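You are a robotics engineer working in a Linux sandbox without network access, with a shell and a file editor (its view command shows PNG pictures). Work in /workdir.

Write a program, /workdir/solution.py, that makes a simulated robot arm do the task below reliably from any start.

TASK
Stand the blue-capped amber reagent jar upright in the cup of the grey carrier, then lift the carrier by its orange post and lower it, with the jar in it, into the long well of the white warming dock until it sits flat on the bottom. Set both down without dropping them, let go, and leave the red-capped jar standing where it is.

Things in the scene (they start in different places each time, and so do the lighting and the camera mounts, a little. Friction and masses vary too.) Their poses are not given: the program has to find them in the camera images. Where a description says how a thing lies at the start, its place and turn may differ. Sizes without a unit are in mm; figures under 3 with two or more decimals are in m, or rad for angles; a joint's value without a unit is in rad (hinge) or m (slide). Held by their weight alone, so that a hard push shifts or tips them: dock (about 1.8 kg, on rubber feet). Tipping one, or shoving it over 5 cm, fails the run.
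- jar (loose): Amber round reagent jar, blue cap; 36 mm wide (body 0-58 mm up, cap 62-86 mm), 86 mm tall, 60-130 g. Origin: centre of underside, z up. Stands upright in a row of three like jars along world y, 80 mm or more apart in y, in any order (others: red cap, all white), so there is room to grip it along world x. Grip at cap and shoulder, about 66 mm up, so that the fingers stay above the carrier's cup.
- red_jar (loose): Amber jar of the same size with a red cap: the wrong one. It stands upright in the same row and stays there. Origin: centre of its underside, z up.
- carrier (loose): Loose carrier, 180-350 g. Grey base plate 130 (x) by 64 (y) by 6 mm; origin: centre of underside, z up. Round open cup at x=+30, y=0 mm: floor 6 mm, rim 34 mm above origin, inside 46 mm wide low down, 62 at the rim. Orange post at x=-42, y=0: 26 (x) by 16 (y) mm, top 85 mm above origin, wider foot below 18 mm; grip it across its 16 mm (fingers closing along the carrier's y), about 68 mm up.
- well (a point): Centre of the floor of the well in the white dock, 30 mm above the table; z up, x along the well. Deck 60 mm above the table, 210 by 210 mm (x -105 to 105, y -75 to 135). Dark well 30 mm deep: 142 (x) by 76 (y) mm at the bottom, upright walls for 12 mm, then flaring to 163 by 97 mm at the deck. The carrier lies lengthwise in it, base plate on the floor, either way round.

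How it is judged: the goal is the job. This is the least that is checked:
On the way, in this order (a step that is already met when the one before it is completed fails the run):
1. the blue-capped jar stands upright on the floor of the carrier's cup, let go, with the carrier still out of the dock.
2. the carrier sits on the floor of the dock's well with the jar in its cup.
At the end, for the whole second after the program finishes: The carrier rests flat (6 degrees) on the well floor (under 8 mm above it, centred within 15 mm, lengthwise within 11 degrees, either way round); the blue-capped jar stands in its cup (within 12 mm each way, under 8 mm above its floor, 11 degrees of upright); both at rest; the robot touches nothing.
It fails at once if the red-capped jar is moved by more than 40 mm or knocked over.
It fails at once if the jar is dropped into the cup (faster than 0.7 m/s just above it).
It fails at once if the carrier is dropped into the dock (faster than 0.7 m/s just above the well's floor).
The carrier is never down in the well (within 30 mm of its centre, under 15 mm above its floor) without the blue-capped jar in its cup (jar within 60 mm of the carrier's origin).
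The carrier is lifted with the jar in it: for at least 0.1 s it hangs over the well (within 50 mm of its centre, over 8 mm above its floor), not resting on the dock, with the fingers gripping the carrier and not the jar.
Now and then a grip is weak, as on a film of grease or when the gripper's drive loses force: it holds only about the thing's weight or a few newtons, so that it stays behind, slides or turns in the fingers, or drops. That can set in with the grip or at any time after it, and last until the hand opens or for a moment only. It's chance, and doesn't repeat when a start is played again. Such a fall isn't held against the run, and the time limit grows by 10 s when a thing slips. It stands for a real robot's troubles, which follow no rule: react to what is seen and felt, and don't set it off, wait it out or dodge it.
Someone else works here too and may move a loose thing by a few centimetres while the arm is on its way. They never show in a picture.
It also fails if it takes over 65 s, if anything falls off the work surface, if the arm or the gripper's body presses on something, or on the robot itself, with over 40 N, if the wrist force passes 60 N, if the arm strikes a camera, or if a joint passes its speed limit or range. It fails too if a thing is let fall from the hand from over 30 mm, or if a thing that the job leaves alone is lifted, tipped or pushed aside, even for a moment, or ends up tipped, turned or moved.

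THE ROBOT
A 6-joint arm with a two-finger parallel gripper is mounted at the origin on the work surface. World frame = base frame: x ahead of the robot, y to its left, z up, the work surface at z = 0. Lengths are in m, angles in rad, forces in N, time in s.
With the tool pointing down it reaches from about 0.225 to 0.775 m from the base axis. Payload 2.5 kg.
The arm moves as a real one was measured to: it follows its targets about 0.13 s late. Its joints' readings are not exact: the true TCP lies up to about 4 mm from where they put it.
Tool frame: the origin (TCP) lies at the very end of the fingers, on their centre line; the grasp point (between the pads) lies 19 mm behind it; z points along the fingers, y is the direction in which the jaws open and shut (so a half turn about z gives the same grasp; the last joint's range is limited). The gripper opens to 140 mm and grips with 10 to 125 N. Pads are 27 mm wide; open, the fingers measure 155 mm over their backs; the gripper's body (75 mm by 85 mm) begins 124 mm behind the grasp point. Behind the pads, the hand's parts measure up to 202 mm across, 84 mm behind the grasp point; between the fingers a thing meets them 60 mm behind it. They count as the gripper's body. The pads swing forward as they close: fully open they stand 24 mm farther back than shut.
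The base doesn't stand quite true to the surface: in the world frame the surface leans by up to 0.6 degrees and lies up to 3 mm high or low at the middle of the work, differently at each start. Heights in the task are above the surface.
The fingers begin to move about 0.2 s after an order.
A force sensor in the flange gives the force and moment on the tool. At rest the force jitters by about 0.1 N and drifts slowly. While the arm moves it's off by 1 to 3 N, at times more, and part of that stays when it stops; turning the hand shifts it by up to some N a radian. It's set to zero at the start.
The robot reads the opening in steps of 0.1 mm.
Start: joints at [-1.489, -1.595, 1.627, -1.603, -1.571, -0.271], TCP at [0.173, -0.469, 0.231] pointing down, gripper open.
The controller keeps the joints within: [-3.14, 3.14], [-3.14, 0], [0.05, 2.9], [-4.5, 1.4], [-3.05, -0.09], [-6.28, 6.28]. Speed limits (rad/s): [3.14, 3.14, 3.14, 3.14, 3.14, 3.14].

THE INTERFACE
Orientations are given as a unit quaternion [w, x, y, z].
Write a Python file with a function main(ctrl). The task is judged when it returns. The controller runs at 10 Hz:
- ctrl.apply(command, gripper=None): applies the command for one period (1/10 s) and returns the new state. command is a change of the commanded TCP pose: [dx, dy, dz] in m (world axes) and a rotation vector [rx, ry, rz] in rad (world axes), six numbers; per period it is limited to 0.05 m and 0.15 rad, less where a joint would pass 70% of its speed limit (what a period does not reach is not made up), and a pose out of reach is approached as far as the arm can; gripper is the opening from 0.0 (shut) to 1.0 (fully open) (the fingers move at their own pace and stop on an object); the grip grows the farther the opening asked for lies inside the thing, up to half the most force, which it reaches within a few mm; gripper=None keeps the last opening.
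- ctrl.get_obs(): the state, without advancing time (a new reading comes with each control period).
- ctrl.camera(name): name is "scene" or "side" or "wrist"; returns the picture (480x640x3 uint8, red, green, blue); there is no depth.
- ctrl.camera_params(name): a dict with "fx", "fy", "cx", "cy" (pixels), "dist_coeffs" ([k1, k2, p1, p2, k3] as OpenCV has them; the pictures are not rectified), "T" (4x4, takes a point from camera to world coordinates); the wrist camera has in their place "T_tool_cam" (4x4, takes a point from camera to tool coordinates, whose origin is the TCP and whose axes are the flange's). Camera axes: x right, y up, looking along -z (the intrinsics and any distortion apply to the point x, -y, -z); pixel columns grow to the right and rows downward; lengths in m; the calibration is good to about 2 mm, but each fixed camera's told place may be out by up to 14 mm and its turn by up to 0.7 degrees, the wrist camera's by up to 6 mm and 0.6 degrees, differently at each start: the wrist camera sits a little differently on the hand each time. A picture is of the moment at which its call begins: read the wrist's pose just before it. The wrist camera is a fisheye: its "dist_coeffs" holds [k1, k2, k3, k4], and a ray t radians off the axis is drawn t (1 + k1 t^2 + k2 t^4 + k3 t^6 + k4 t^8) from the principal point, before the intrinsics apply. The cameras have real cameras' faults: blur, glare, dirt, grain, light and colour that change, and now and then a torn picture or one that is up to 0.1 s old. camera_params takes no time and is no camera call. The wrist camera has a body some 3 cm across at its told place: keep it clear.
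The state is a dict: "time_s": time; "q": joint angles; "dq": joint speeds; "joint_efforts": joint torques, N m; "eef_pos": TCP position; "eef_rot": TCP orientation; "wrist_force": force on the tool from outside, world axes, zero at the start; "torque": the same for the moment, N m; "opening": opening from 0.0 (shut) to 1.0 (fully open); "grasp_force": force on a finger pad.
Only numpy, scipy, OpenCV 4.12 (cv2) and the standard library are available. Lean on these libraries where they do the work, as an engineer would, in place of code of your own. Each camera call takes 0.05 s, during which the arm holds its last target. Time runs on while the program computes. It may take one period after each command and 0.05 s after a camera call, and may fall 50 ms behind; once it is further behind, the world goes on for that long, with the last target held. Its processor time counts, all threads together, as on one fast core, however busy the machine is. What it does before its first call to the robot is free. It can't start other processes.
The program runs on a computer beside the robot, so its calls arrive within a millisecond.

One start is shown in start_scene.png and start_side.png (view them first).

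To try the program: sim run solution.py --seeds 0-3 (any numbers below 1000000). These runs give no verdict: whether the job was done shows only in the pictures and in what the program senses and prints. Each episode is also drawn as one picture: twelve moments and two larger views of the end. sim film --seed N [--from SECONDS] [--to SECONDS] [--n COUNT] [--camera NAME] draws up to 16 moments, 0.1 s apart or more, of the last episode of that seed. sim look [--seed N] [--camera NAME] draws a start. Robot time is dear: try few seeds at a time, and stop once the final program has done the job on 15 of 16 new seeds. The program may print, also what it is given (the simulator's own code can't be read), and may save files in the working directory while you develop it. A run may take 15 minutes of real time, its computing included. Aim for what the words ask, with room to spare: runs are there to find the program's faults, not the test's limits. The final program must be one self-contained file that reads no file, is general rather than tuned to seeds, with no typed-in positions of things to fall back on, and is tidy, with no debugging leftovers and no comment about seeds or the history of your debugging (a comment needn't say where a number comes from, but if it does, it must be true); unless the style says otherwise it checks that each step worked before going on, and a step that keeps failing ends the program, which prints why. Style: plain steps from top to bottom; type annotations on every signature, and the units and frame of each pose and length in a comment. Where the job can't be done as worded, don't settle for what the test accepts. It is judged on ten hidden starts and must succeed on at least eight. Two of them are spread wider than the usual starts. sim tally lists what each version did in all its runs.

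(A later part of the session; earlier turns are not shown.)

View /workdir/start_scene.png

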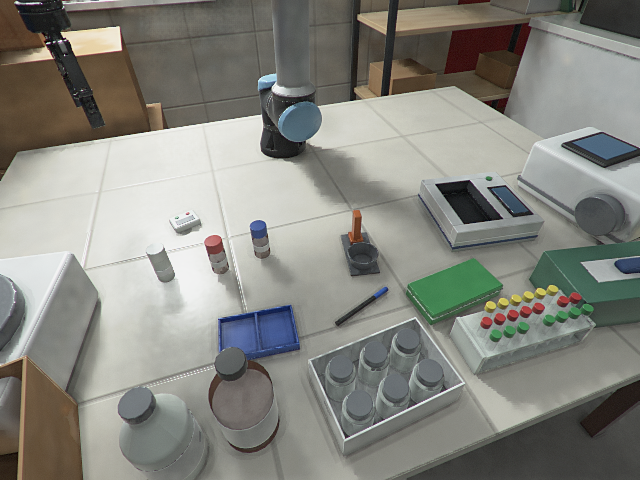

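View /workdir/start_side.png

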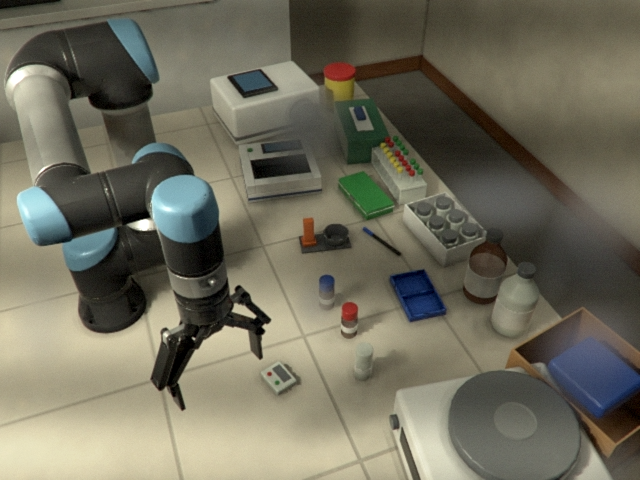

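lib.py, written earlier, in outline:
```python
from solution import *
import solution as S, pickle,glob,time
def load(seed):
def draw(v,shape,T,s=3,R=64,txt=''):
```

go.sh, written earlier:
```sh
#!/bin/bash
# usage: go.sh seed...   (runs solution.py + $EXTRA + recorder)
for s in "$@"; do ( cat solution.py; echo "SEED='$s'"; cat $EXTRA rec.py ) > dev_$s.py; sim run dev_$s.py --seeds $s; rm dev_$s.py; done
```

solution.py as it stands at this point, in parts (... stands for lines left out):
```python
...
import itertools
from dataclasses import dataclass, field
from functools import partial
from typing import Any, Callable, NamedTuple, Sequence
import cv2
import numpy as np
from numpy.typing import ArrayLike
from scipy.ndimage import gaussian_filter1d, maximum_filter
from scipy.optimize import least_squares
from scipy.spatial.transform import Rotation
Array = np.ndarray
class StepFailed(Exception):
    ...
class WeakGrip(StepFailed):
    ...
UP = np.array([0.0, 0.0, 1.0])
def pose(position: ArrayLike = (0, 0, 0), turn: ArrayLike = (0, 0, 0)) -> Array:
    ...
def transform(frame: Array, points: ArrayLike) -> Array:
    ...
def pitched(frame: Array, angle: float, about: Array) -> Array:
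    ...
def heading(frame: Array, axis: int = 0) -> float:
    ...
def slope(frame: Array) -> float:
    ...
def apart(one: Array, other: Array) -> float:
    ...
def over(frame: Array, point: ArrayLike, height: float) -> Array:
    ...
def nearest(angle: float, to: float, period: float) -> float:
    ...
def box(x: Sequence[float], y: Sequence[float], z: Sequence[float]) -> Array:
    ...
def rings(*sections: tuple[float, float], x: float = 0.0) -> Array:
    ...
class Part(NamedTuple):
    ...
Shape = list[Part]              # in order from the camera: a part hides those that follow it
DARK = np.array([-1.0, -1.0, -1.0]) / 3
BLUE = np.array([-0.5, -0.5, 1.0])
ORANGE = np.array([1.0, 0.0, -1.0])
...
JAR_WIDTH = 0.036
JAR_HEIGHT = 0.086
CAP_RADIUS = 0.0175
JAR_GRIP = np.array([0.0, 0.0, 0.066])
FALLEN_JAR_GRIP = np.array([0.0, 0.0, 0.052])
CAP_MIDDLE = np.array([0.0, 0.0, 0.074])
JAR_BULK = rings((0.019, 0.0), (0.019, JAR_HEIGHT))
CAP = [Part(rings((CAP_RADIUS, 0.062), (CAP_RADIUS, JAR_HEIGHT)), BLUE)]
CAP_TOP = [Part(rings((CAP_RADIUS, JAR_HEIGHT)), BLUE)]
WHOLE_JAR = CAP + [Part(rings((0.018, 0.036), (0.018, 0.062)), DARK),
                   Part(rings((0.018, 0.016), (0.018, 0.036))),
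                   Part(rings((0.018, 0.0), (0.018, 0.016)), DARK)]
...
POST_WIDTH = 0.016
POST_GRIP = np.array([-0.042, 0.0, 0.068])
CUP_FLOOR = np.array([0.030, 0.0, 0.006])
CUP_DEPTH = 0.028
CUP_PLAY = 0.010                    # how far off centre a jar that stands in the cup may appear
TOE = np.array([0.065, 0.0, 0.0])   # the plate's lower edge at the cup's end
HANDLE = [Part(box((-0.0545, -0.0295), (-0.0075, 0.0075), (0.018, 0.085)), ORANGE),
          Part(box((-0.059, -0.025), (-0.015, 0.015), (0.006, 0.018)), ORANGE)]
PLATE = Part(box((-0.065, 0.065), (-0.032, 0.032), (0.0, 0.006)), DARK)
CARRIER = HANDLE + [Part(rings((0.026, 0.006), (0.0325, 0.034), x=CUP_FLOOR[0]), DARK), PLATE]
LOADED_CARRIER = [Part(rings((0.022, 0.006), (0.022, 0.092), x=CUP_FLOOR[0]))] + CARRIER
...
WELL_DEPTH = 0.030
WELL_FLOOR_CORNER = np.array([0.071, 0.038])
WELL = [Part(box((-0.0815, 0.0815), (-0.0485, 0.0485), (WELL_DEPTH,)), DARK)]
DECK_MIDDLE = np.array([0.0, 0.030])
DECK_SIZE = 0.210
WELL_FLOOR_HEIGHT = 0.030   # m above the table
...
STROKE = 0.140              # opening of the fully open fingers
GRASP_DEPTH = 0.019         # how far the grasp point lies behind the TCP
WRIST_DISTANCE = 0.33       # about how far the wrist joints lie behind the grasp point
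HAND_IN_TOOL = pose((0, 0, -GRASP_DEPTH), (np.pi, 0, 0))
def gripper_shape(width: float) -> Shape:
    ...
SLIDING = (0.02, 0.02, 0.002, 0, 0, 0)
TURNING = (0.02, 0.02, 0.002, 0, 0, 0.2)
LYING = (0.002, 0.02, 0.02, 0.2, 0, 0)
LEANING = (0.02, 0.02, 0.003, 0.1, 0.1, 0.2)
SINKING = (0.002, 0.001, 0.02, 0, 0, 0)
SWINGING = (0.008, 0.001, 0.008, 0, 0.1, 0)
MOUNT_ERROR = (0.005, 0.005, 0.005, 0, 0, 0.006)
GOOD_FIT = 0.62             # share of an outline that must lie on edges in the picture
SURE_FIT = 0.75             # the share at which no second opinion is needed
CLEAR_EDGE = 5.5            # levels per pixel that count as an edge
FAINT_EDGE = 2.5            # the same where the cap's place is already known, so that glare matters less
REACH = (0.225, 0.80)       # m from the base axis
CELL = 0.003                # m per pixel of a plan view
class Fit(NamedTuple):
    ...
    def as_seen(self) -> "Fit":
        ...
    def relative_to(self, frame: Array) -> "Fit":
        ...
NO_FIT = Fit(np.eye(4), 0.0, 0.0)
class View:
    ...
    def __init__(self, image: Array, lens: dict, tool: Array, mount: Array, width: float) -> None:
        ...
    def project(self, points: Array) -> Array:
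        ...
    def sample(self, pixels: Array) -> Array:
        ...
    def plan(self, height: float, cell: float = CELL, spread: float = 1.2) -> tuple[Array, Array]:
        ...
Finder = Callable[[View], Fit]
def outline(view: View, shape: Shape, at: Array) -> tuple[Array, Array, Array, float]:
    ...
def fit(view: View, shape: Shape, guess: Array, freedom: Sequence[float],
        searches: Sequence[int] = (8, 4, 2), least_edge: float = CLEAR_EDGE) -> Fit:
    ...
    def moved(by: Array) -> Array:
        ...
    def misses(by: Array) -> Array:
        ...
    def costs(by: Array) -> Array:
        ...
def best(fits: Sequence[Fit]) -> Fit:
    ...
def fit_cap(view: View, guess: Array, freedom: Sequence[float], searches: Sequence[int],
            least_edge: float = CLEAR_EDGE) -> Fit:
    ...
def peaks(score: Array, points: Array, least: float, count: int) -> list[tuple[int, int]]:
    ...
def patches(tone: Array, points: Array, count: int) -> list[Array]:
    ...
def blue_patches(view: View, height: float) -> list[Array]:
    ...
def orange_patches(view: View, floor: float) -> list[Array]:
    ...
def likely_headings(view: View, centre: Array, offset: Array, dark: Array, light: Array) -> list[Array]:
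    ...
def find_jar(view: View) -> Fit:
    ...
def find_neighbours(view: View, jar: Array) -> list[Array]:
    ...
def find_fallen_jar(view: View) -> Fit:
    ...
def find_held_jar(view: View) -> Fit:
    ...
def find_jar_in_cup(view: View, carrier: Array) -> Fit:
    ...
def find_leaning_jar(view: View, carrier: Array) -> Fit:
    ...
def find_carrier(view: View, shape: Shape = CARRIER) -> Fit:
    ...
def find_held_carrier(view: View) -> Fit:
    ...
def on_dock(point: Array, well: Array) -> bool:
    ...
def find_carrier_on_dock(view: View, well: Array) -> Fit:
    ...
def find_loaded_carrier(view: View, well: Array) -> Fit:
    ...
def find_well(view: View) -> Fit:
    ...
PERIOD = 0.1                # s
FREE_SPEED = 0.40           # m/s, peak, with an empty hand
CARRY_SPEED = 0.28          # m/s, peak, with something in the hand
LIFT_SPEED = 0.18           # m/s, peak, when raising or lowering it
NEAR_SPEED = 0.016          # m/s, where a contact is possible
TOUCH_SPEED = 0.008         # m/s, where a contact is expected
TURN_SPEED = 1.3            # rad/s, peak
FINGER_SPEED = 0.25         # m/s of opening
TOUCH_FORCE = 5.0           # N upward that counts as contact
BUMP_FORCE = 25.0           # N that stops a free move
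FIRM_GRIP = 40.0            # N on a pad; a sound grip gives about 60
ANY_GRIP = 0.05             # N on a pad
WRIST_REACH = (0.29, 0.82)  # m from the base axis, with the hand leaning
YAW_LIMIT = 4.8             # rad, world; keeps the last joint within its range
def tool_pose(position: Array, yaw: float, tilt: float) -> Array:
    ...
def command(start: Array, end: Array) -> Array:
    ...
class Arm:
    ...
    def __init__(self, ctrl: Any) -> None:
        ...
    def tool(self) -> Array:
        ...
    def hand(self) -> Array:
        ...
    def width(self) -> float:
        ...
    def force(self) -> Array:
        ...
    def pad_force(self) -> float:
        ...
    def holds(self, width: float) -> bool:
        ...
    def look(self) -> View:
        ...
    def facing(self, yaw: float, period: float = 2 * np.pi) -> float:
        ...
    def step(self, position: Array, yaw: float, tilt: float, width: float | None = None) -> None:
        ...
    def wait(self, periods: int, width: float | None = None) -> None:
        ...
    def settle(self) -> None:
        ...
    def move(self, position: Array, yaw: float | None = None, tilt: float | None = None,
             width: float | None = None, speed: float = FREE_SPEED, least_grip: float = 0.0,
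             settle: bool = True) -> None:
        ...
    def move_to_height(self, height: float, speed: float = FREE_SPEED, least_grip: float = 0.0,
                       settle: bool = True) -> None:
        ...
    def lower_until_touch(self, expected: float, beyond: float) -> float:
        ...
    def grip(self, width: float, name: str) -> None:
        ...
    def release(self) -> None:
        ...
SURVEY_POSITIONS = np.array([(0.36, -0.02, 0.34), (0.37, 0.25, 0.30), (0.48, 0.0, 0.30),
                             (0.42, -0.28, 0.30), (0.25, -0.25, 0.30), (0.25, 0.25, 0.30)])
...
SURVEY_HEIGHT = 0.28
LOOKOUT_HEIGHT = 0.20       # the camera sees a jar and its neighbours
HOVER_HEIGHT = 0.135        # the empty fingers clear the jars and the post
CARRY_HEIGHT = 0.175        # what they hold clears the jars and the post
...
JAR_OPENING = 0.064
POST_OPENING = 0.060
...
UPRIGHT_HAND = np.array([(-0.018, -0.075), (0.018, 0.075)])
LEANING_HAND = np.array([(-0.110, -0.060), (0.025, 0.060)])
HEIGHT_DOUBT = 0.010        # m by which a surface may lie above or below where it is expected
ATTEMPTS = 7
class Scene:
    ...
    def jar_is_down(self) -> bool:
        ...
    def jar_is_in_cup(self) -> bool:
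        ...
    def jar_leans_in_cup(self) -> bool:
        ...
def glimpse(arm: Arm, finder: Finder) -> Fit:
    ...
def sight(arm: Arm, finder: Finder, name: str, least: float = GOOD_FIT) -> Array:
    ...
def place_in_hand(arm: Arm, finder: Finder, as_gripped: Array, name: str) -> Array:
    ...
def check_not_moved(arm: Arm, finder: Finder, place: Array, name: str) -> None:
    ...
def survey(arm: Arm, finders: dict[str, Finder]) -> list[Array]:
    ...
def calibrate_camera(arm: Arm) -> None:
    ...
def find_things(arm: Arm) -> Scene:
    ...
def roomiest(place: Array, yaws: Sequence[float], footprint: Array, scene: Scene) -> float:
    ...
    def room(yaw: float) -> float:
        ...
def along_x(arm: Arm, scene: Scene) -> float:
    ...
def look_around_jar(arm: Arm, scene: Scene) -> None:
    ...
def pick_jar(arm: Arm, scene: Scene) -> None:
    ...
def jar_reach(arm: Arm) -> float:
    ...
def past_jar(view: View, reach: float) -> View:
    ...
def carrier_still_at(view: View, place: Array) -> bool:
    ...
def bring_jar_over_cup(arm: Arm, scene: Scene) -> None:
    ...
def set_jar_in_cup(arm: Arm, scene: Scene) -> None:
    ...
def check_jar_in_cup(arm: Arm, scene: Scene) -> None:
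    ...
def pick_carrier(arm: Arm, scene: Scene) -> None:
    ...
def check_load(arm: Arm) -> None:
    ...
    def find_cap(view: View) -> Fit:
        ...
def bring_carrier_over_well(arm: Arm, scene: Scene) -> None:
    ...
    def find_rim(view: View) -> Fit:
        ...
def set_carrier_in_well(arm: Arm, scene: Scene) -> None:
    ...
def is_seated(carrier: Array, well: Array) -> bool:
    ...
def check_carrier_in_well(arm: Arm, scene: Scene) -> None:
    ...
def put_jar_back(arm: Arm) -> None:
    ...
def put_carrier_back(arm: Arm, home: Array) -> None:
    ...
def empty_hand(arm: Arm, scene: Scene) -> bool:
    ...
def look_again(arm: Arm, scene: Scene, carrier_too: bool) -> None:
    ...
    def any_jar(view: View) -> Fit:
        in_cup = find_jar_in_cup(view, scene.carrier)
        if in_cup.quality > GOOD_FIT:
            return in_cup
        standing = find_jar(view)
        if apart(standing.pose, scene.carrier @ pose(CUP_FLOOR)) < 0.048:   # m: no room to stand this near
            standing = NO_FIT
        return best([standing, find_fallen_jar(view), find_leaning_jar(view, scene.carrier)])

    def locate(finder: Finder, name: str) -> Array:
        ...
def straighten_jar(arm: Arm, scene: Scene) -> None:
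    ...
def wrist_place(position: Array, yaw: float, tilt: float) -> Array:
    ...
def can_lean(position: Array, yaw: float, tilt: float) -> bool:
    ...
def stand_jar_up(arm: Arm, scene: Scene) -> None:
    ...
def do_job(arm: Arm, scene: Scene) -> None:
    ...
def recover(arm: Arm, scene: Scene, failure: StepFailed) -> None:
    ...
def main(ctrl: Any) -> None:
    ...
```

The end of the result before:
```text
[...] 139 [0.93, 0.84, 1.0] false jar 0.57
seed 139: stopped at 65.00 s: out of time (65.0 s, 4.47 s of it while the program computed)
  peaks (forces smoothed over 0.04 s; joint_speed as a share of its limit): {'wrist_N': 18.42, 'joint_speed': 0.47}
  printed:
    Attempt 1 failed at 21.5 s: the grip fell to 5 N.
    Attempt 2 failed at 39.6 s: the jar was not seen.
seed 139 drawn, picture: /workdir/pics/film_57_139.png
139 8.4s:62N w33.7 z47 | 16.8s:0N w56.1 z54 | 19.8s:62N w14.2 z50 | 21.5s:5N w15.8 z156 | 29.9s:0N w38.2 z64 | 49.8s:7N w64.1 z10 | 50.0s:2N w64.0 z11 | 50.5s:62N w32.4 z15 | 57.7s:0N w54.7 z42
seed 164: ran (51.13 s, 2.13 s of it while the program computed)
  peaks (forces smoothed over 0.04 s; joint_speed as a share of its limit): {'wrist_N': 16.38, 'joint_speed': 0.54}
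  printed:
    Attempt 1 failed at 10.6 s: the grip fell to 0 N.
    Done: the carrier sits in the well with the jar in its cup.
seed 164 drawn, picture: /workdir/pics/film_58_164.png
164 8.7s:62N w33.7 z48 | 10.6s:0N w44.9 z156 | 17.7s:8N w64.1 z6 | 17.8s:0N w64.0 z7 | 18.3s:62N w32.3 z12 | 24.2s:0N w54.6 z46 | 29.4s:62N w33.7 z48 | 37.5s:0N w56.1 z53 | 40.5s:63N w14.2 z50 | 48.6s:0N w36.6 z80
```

```bash
cd /workdir; python3 - <<'E'
from lib import *
I=[]
for v in load(139):
    if 30<v.t<37.2 or 41<v.t<47:
        a,b=find_jar(v),find_fallen_jar(v);print(round(v.t,1),a.quality,b.quality);I.append(v.image[...,::-1].astype(np.uint8))
sheet(I[:6],3)
E
```

View /workdir/z.png

```text
31.9 0.9354838709677419 0.9538461538461539
32.1 0.9032258064516129 0.9692307692307692
33.8 0.4722222222222222 0.8888888888888888
33.9 0.4444444444444444 0.8472222222222222
35.0 0.6060606060606061 0.8507462686567164
35.2 0.6363636363636364 0.8507462686567164
35.4 0.5757575757575758 0.8805970149253731
36.7 0.32558139534883723 0.6219512195121951
36.9 0.3181818181818182 0.6341463414634146
41.7 0.6785714285714286 0.8813559322033898
41.9 0.75 0.8983050847457628
46.8 0.25 0.8271604938271605
```

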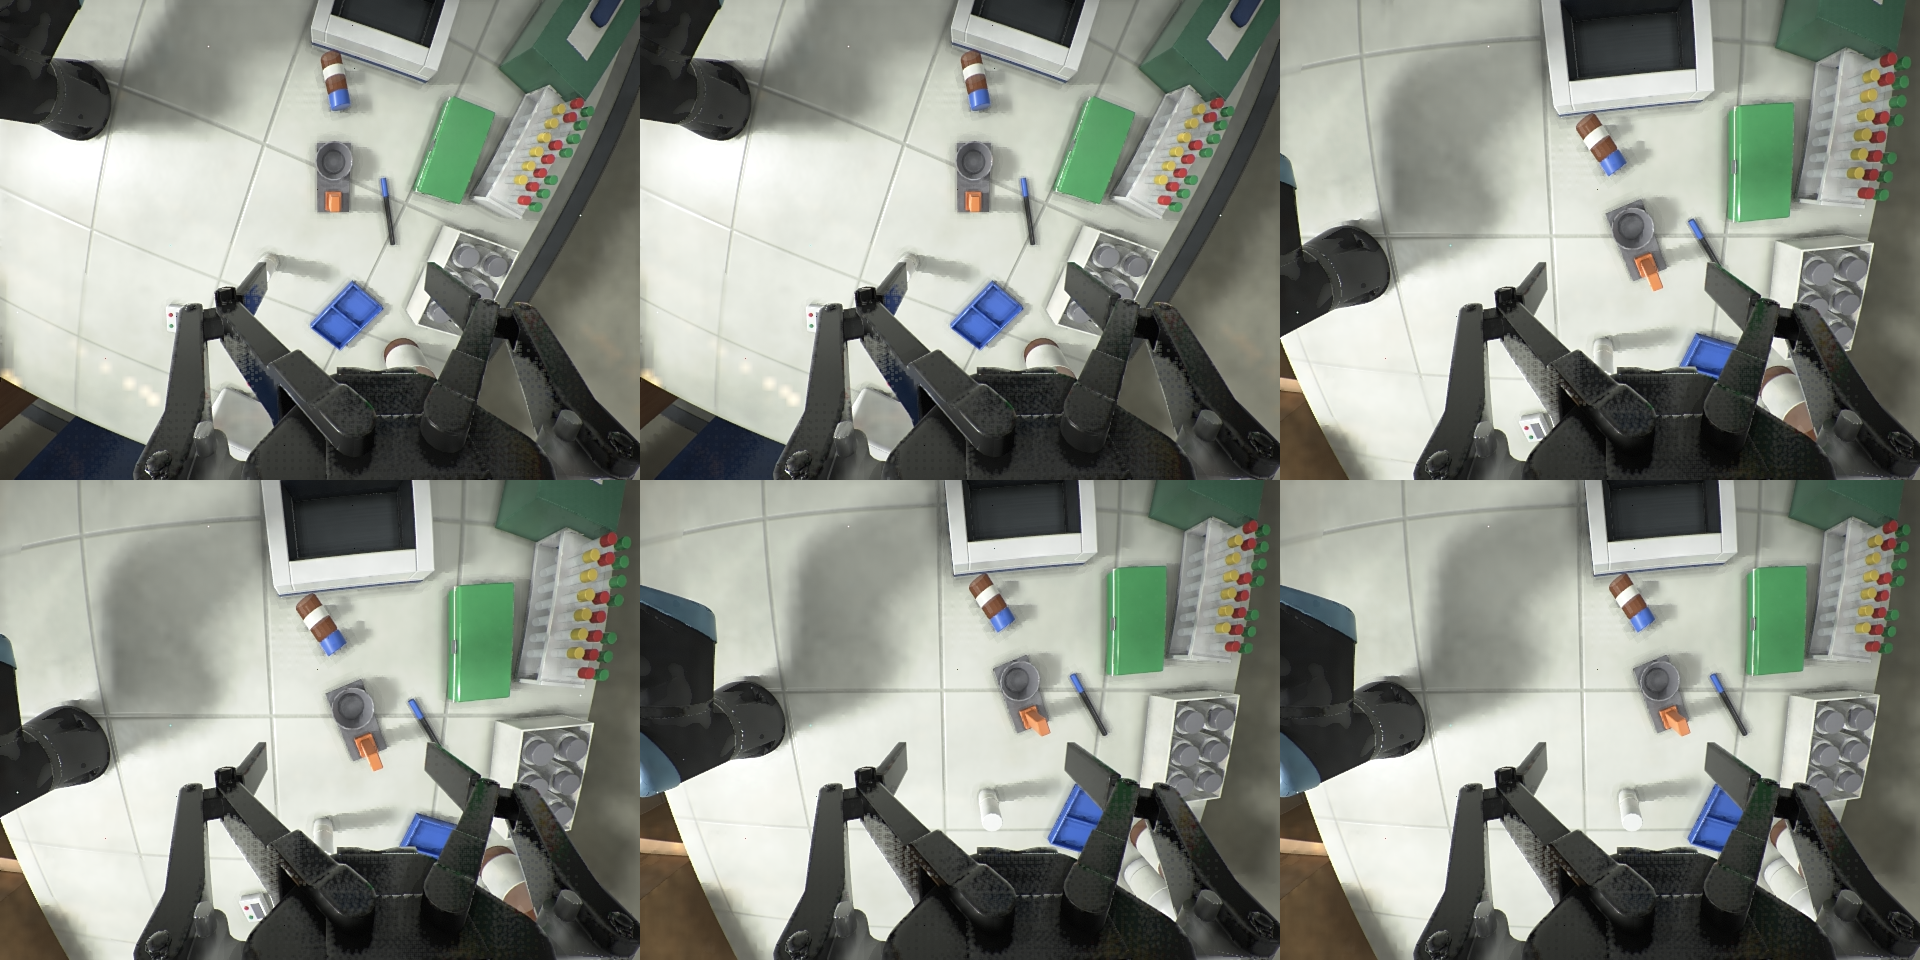

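```bash
cd /workdir; python3 - <<'E'
from lib import *
def sc(v):
    a=find_jar(v);w=fit(v,WHOLE_JAR,a.pose,SLIDING,(2,)).quality;return '(%.2f w%.2f f%.2f)'%(a.quality,w,find_fallen_jar(v).quality)
print('lying',*[sc(v) for v in load(139) if 30<v.t<33 or 41<v.t<42],*[sc(v) for s in (113,164) for v in load(s) if 10.7<v.t<13.5])
print('standing',*[sc(v) for s in (1,2,3,4,5,7,8,9,10,11) for v in load(s)[1:3]])
print('standing',*[sc(v) for s in (14,189,241,235,143,177,306,101,158) for v in load(s)[1:3]])
E
```

```text
lying (0.94 w0.46 f0.95) (0.90 w0.46 f0.97) (0.68 w0.54 f0.88) (0.75 w0.64 f0.90) (0.69 w0.64 f0.71) (0.52 w0.29 f0.90)
standing (1.00 w1.00 f0.53) (1.00 w1.00 f0.62) (1.00 w1.00 f0.50) (1.00 w1.00 f0.59) (1.00 w1.00 f0.58) (1.00 w0.83 f0.83) (0.97 w0.97 f0.51) (1.00 w0.94 f0.44) (1.00 w1.00 f0.69) (0.52 w0.48 f0.44) (1.00 w1.00 f0.49) (0.52 w0.48 f0.45) (1.00 w1.00 f0.50) (1.00 w1.00 f0.57) (0.93 w0.94 f0.49) (0.50 w0.42 f0.40) (0.93 w0.94 f0.53) (1.00 w0.90 f0.80) (1.00 w1.00 f0.45) (0.97 w1.00 f0.56)
standing (1.00 w1.00 f0.47) (0.97 w0.96 f0.44) (1.00 w1.00 f0.59) (1.00 w1.00 f0.49) (1.00 w1.00 f0.66) (1.00 w1.00 f0.39) (1.00 w1.00 f0.53) (1.00 w0.97 f0.41) (1.00 w1.00 f0.60) (1.00 w1.00 f0.64) (1.00 w1.00 f0.54) (1.00 w1.00 f0.51) (0.96 w0.97 f0.51) (1.00 w1.00 f0.38) (1.00 w0.96 f0.57) (1.00 w1.00 f0.48) (1.00 w1.00 f0.62) (1.00 w1.00 f0.49)
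```

```bash
cd /workdir; python3 - <<'E'
s=open('solution.py').read()
a="        standing = find_jar(view)\n";assert a in s
s=s.replace(a,"        standing = fit(view, WHOLE_JAR, find_jar(view).pose, SLIDING, (2,))   # a cap alone could be lying\n")
open('solution.py','w').write(s)
E
md5sum solution.py; for r in 400-403 404-407; do sim run solution.py --seeds $r | grep -v -E "printed|drawn"; done
```

```text
8a4c9e3e84a853b6d061463ff7883def  solution.py
seed 400: ran (33.92 s, 1.47 s of it while the program computed)
  peaks (forces smoothed over 0.04 s; joint_speed as a share of its limit): {'wrist_N': 20.83, 'joint_speed': 0.46}
    Attempt 1 failed at 19.7 s: the grip fell to 36 N.
    Done: the carrier sits in the well with the jar in its cup.
seed 401: ran (29.82 s, 1.02 s of it while the program computed)
  peaks (forces smoothed over 0.04 s; joint_speed as a share of its limit): {'wrist_N': 12.88, 'joint_speed': 0.41}; upsets: ['jar was moved 19 mm at 5.9 s']
    Done: the carrier sits in the well with the jar in its cup.
seed 402: ran (30.16 s, 1.26 s of it while the program computed)
  peaks (forces smoothed over 0.04 s; joint_speed as a share of its limit): {'wrist_N': 10.66, 'joint_speed': 0.5}; upsets: ['jar was moved 20 mm at 4.1 s']
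    Done: the carrier sits in the well with the jar in its cup.
seed 403: ran (30.12 s, 1.02 s of it while the program computed)
  peaks (forces smoothed over 0.04 s; joint_speed as a share of its limit): {'wrist_N': 13.26, 'joint_speed': 0.56}; upsets: ['jar was moved 28 mm at 4.3 s']
    Done: the carrier sits in the well with the jar in its cup.
4 run
seed 404: ran (31.09 s, 1.49 s of it while the program computed)
  peaks (forces smoothed over 0.04 s; joint_speed as a share of its limit): {'wrist_N': 9.69, 'joint_speed': 0.48}; upsets: ['jar was moved 27 mm at 4.8 s']
    Done: the carrier sits in the well with the jar in its cup.
seed 405: ran (29.8 s, 0.9 s of it while the program computed)
  peaks (forces smoothed over 0.04 s; joint_speed as a share of its limit): {'wrist_N': 11.32, 'joint_speed': 0.44}
    Done: the carrier sits in the well with the jar in its cup.
seed 406: ran (41.51 s, 1.21 s of it while the program computed)
  peaks (forces smoothed over 0.04 s; joint_speed as a share of its limit): {'wrist_N': 8.52, 'joint_speed': 0.39}
    Attempt 1 failed at 9.2 s: the grip fell to 20 N.
    Attempt 2 failed at 13.5 s: the grip fell to 34 N.
    Done: the carrier sits in the well with the jar in its cup.
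seed 407: ran (29.19 s, 1.19 s of it while the program computed)
  peaks (forces smoothed over 0.04 s; joint_speed as a share of its limit): {'wrist_N': 9.0, 'joint_speed': 0.5}
    Done: the carrier sits in the well with the jar in its cup.
4 run
```

```bash
cd /workdir; for r in 408-411 412-415; do sim run solution.py --seeds $r | grep -v -E "printed|drawn"; done; python3 - <<'E'
import cv2,glob,numpy as np
A=[];B=[]
for s in range(400,416):
    i=cv2.imread(glob.glob(f'pics/film_*_{s}.png')[0])
    w=cv2.resize(i[770:970,215:435],(440,400),interpolation=cv2.INTER_CUBIC);cv2.putText(w,str(s),(5,25),0,.8,(0,0,255),2);A.append(w)
    p=cv2.resize(np.vstack([i[70:175,50:290],i[520:625,950:1190]]),None,fx=2,fy=2,interpolation=cv2.INTER_CUBIC);cv2.putText(p,str(s),(5,25),0,.8,(0,0,255),2);B.append(p)
for f,I in (('z.png',A),('z2.png',B)): cv2.imwrite(f,np.vstack([np.hstack(I[k:k+4]) for k in range(0,16,4)]))
E
```

View /workdir/z.png

View /workdir/z2.png

```text
seed 408: ran (29.02 s, 1.12 s of it while the program computed)
  peaks (forces smoothed over 0.04 s; joint_speed as a share of its limit): {'wrist_N': 13.12, 'joint_speed': 0.42}; upsets: ['jar was moved 26 mm at 4.0 s']
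    Done: the carrier sits in the well with the jar in its cup.
seed 409: ran (29.67 s, 0.88 s of it while the program computed)
  peaks (forces smoothed over 0.04 s; joint_speed as a share of its limit): {'wrist_N': 7.79, 'joint_speed': 0.36}
    Done: the carrier sits in the well with the jar in its cup.
seed 410: ran (29.24 s, 0.94 s of it while the program computed)
  peaks (forces smoothed over 0.04 s; joint_speed as a share of its limit): {'wrist_N': 16.73, 'joint_speed': 0.4}
    Done: the carrier sits in the well with the jar in its cup.
seed 411: ran (31.75 s, 1.55 s of it while the program computed)
  peaks (forces smoothed over 0.04 s; joint_speed as a share of its limit): {'wrist_N': 14.94, 'joint_speed': 0.47}; upsets: ['jar was moved 29 mm at 4.9 s']
    Done: the carrier sits in the well with the jar in its cup.
4 run
seed 412: ran (30.31 s, 1.01 s of it while the program computed)
  peaks (forces smoothed over 0.04 s; joint_speed as a share of its limit): {'wrist_N': 9.96, 'joint_speed': 0.37}
    Done: the carrier sits in the well with the jar in its cup.
seed 413: ran (29.37 s, 0.77 s of it while the program computed)
  peaks (forces smoothed over 0.04 s; joint_speed as a share of its limit): {'wrist_N': 13.94, 'joint_speed': 0.4}; upsets: ['jar was moved 29 mm at 4.7 s']
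    Done: the carrier sits in the well with the jar in its cup.
seed 414: ran (31.52 s, 0.92 s of it while the program computed)
  peaks (forces smoothed over 0.04 s; joint_speed as a share of its limit): {'wrist_N': 11.32, 'joint_speed': 0.48}
    Done: the carrier sits in the well with the jar in its cup.
seed 415: ran (29.12 s, 0.92 s of it while the program computed)
  peaks (forces smoothed over 0.04 s; joint_speed as a share of its limit): {'wrist_N': 8.66, 'joint_speed': 0.44}
    Done: the carrier sits in the well with the jar in its cup.
4 run
```

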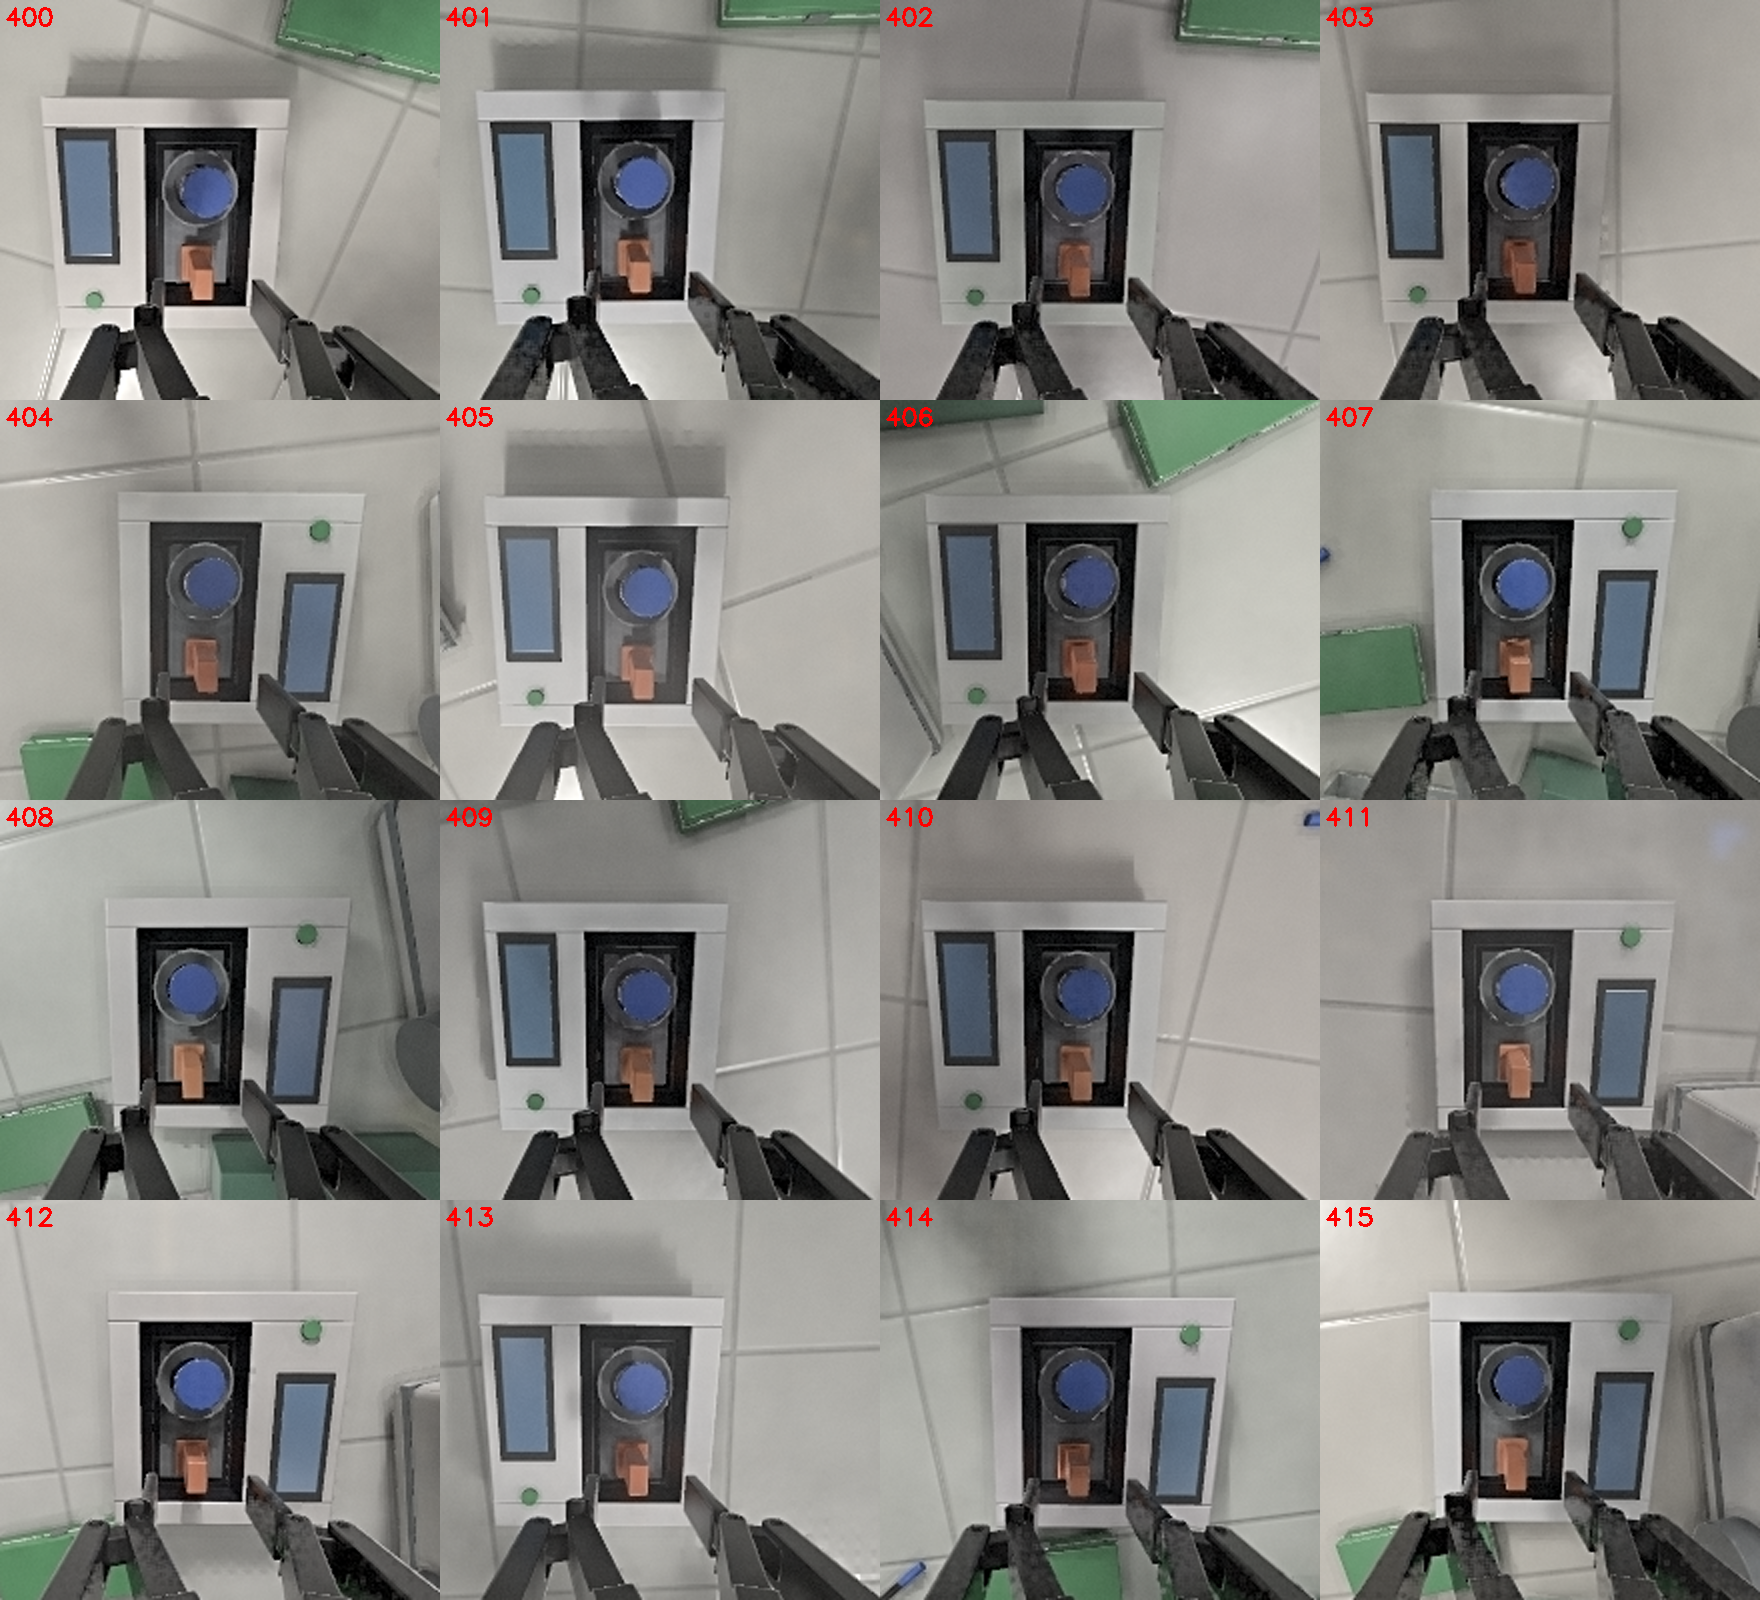

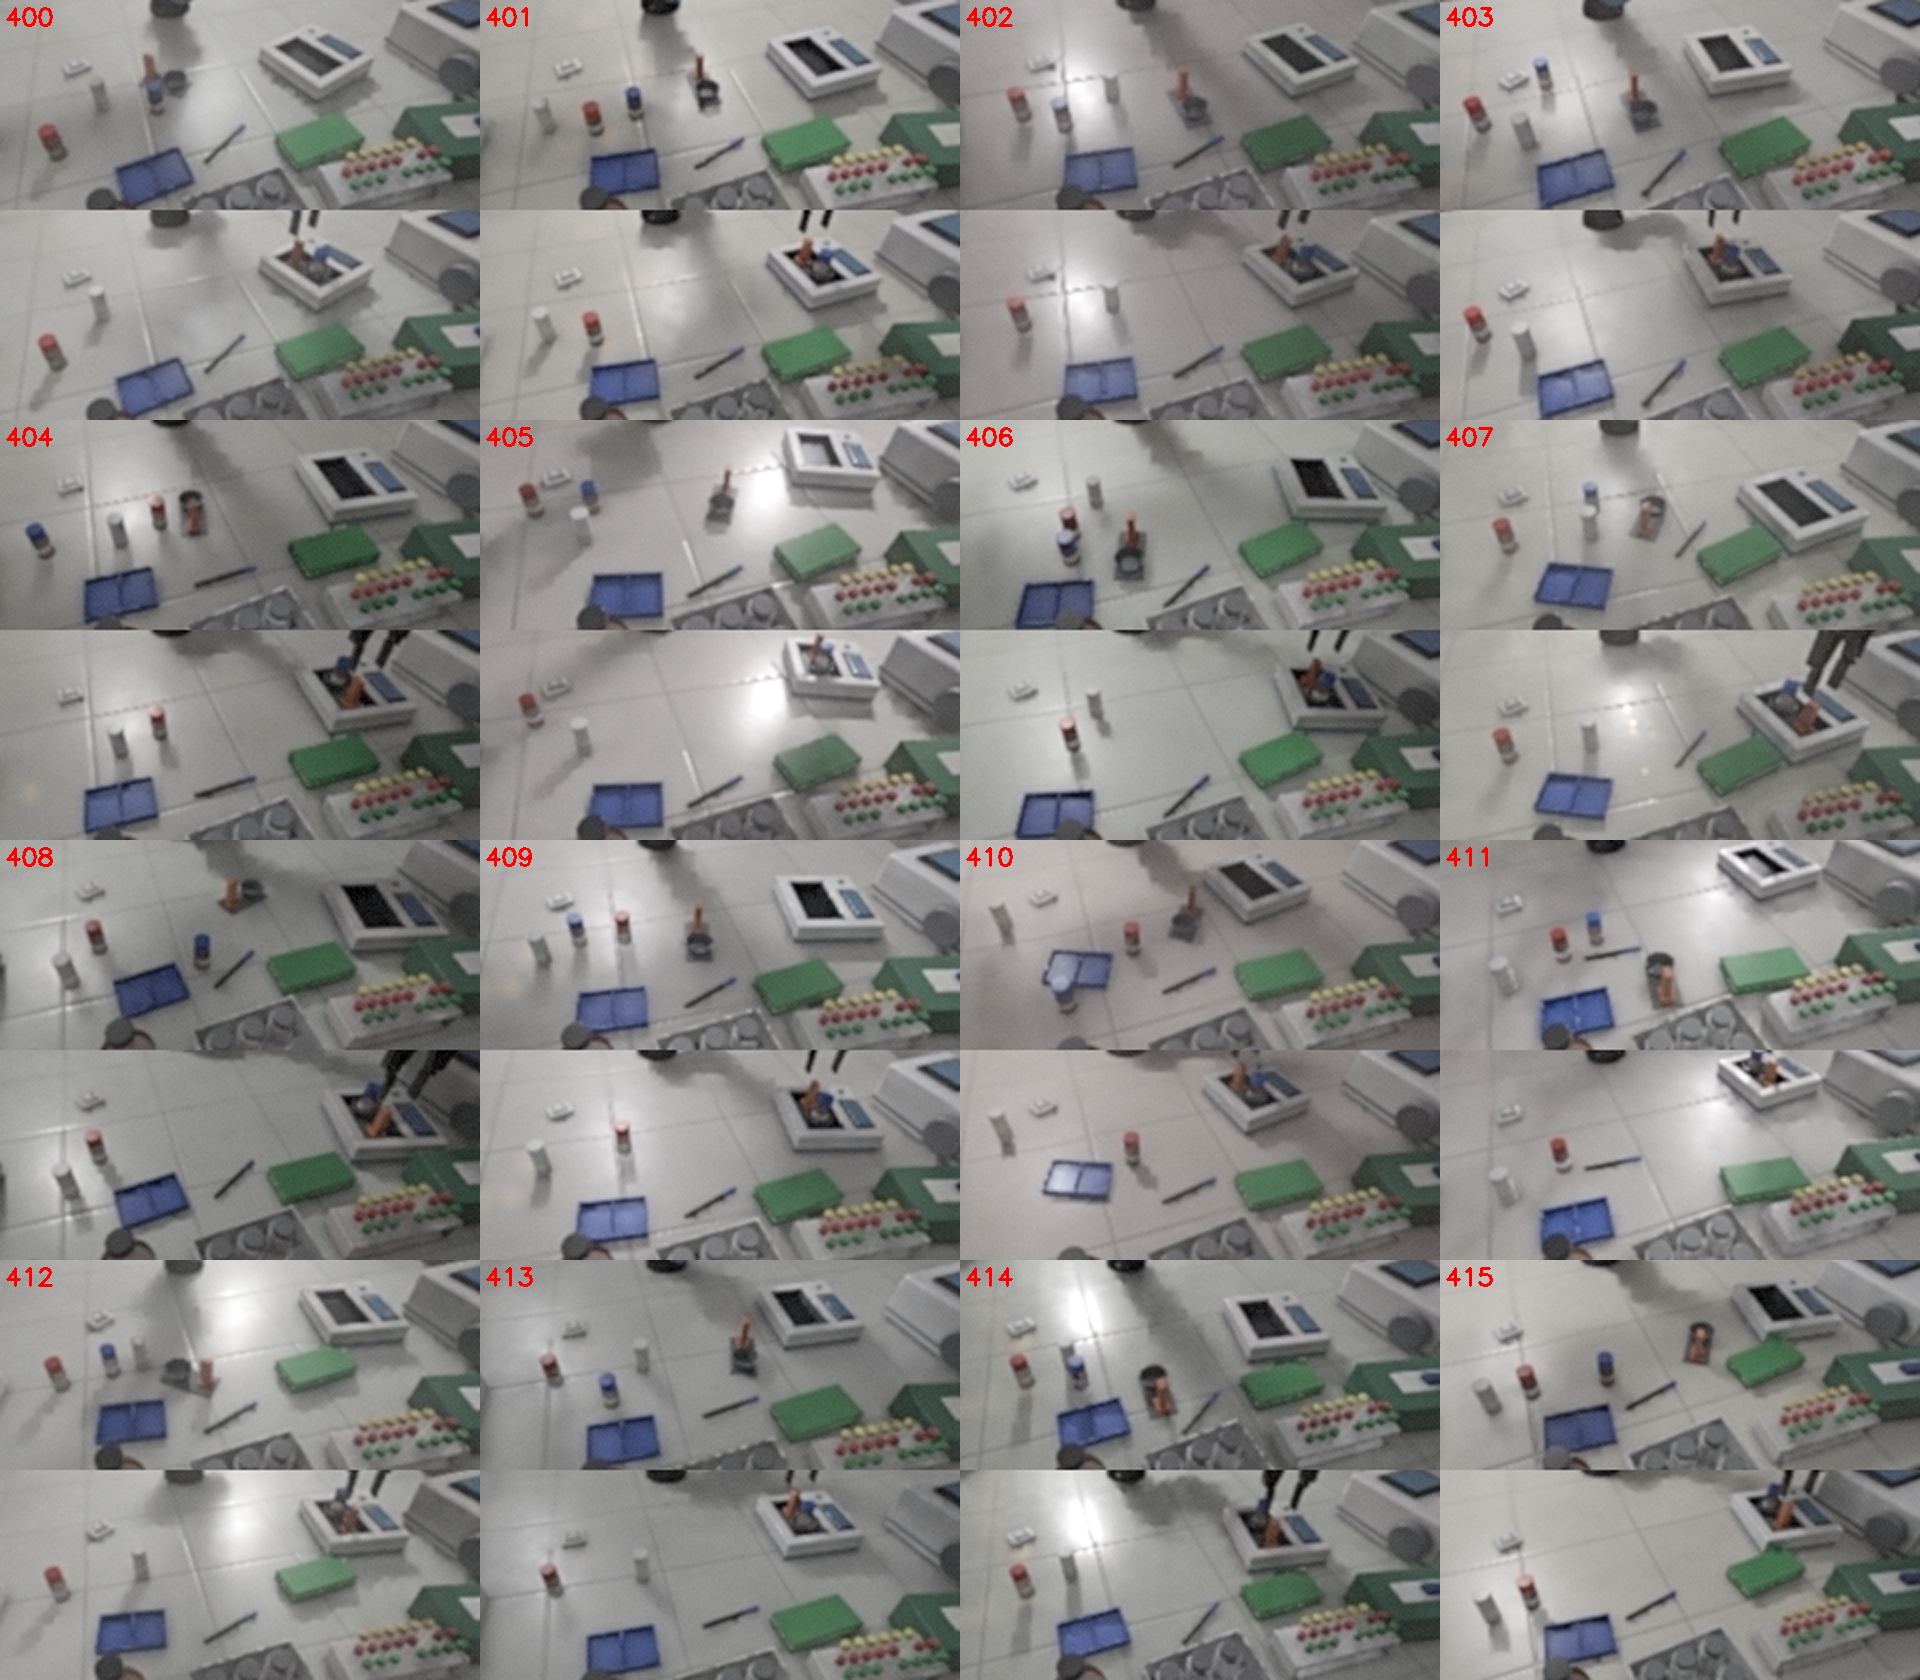

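```bash
cd /workdir; md5sum solution.py; grep -n -i -E "seed|pickle|open\(|debug|print\(" solution.py; sim tally | tail -8; mkdir -p dev; mv data f.sh go.sh m?.png z.png z2.png dev/; for f in *.py; do [ $f != solution.py ] && mv $f dev/; done; rm -rf __pycache__; ls; wc -l solution.py
```

```text
8a4c9e3e84a853b6d061463ff7883def  solution.py
1106:                print("Done: the carrier sits in the well with the jar in its cup.")
1109:                print(f"Attempt {attempt} failed at {ctrl.get_obs()['time_s']:.1f} s: {failure}.")
1111:        print(f"Stopped: all {ATTEMPTS} attempts failed.")
1113:        print(f"Stopped: {failure}.")
version 41, dev_160.py: 1 runs, on seeds 160; peak wrist force 9 N, highest fall 1 mm, largest shift of a thing to be left alone 0 mm
version 42, solution.py: 8 runs, on seeds 300-307; peak wrist force 18 N, highest fall 0 mm, largest shift of a thing to be left alone 0 mm
version 43, dev_306.py: 1 runs, on seeds 306; peak wrist force 6 N, highest fall 0 mm, largest shift of a thing to be left alone 0 mm
version 44, dev_306.py: 1 runs, on seeds 306; peak wrist force 14 N, highest fall 0 mm, largest shift of a thing to be left alone 0 mm
version 45, dev_139.py: 1 runs, on seeds 139; peak wrist force 18 N, highest fall 47 mm, largest shift of a thing to be left alone 0 mm
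version 46, dev_139.py: 1 runs, on seeds 139; peak wrist force 18 N, highest fall 72 mm, largest shift of a thing to be left alone 0 mm
version 47, dev_164.py: 1 runs, on seeds 164; peak wrist force 16 N, highest fall 71 mm, largest shift of a thing to be left alone 1 mm
version 48, solution.py as it stands: 16 runs, on seeds 400-415; peak wrist force 21 N, highest fall 1 mm, largest shift of a thing to be left alone 0 mm
dev
pics
solution.py
start_scene.png
start_side.png
1113 solution.py
```

```bash
cd /workdir; sim tally | grep -v -E "fall [01] mm, largest shift of a thing to be left alone 0 mm" | cut -c1-200
```

```text
versions 1-36: 40 runs
version 37, dev_125.py: 1 runs, on seeds 125; peak wrist force 15 N, highest fall 22 mm, largest shift of a thing to be left alone 0 mm
version 39, dev_101.py: 1 runs, on seeds 101; peak wrist force 65 N, highest fall 24 mm, largest shift of a thing to be left alone 0 mm
version 40, dev_125.py: 1 runs, on seeds 125; peak wrist force 16 N, highest fall 20 mm, largest shift of a thing to be left alone 0 mm
version 45, dev_139.py: 1 runs, on seeds 139; peak wrist force 18 N, highest fall 47 mm, largest shift of a thing to be left alone 0 mm
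version 46, dev_139.py: 1 runs, on seeds 139; peak wrist force 18 N, highest fall 72 mm, largest shift of a thing to be left alone 0 mm
version 47, dev_164.py: 1 runs, on seeds 164; peak wrist force 16 N, highest fall 71 mm, largest shift of a thing to be left alone 1 mm
```

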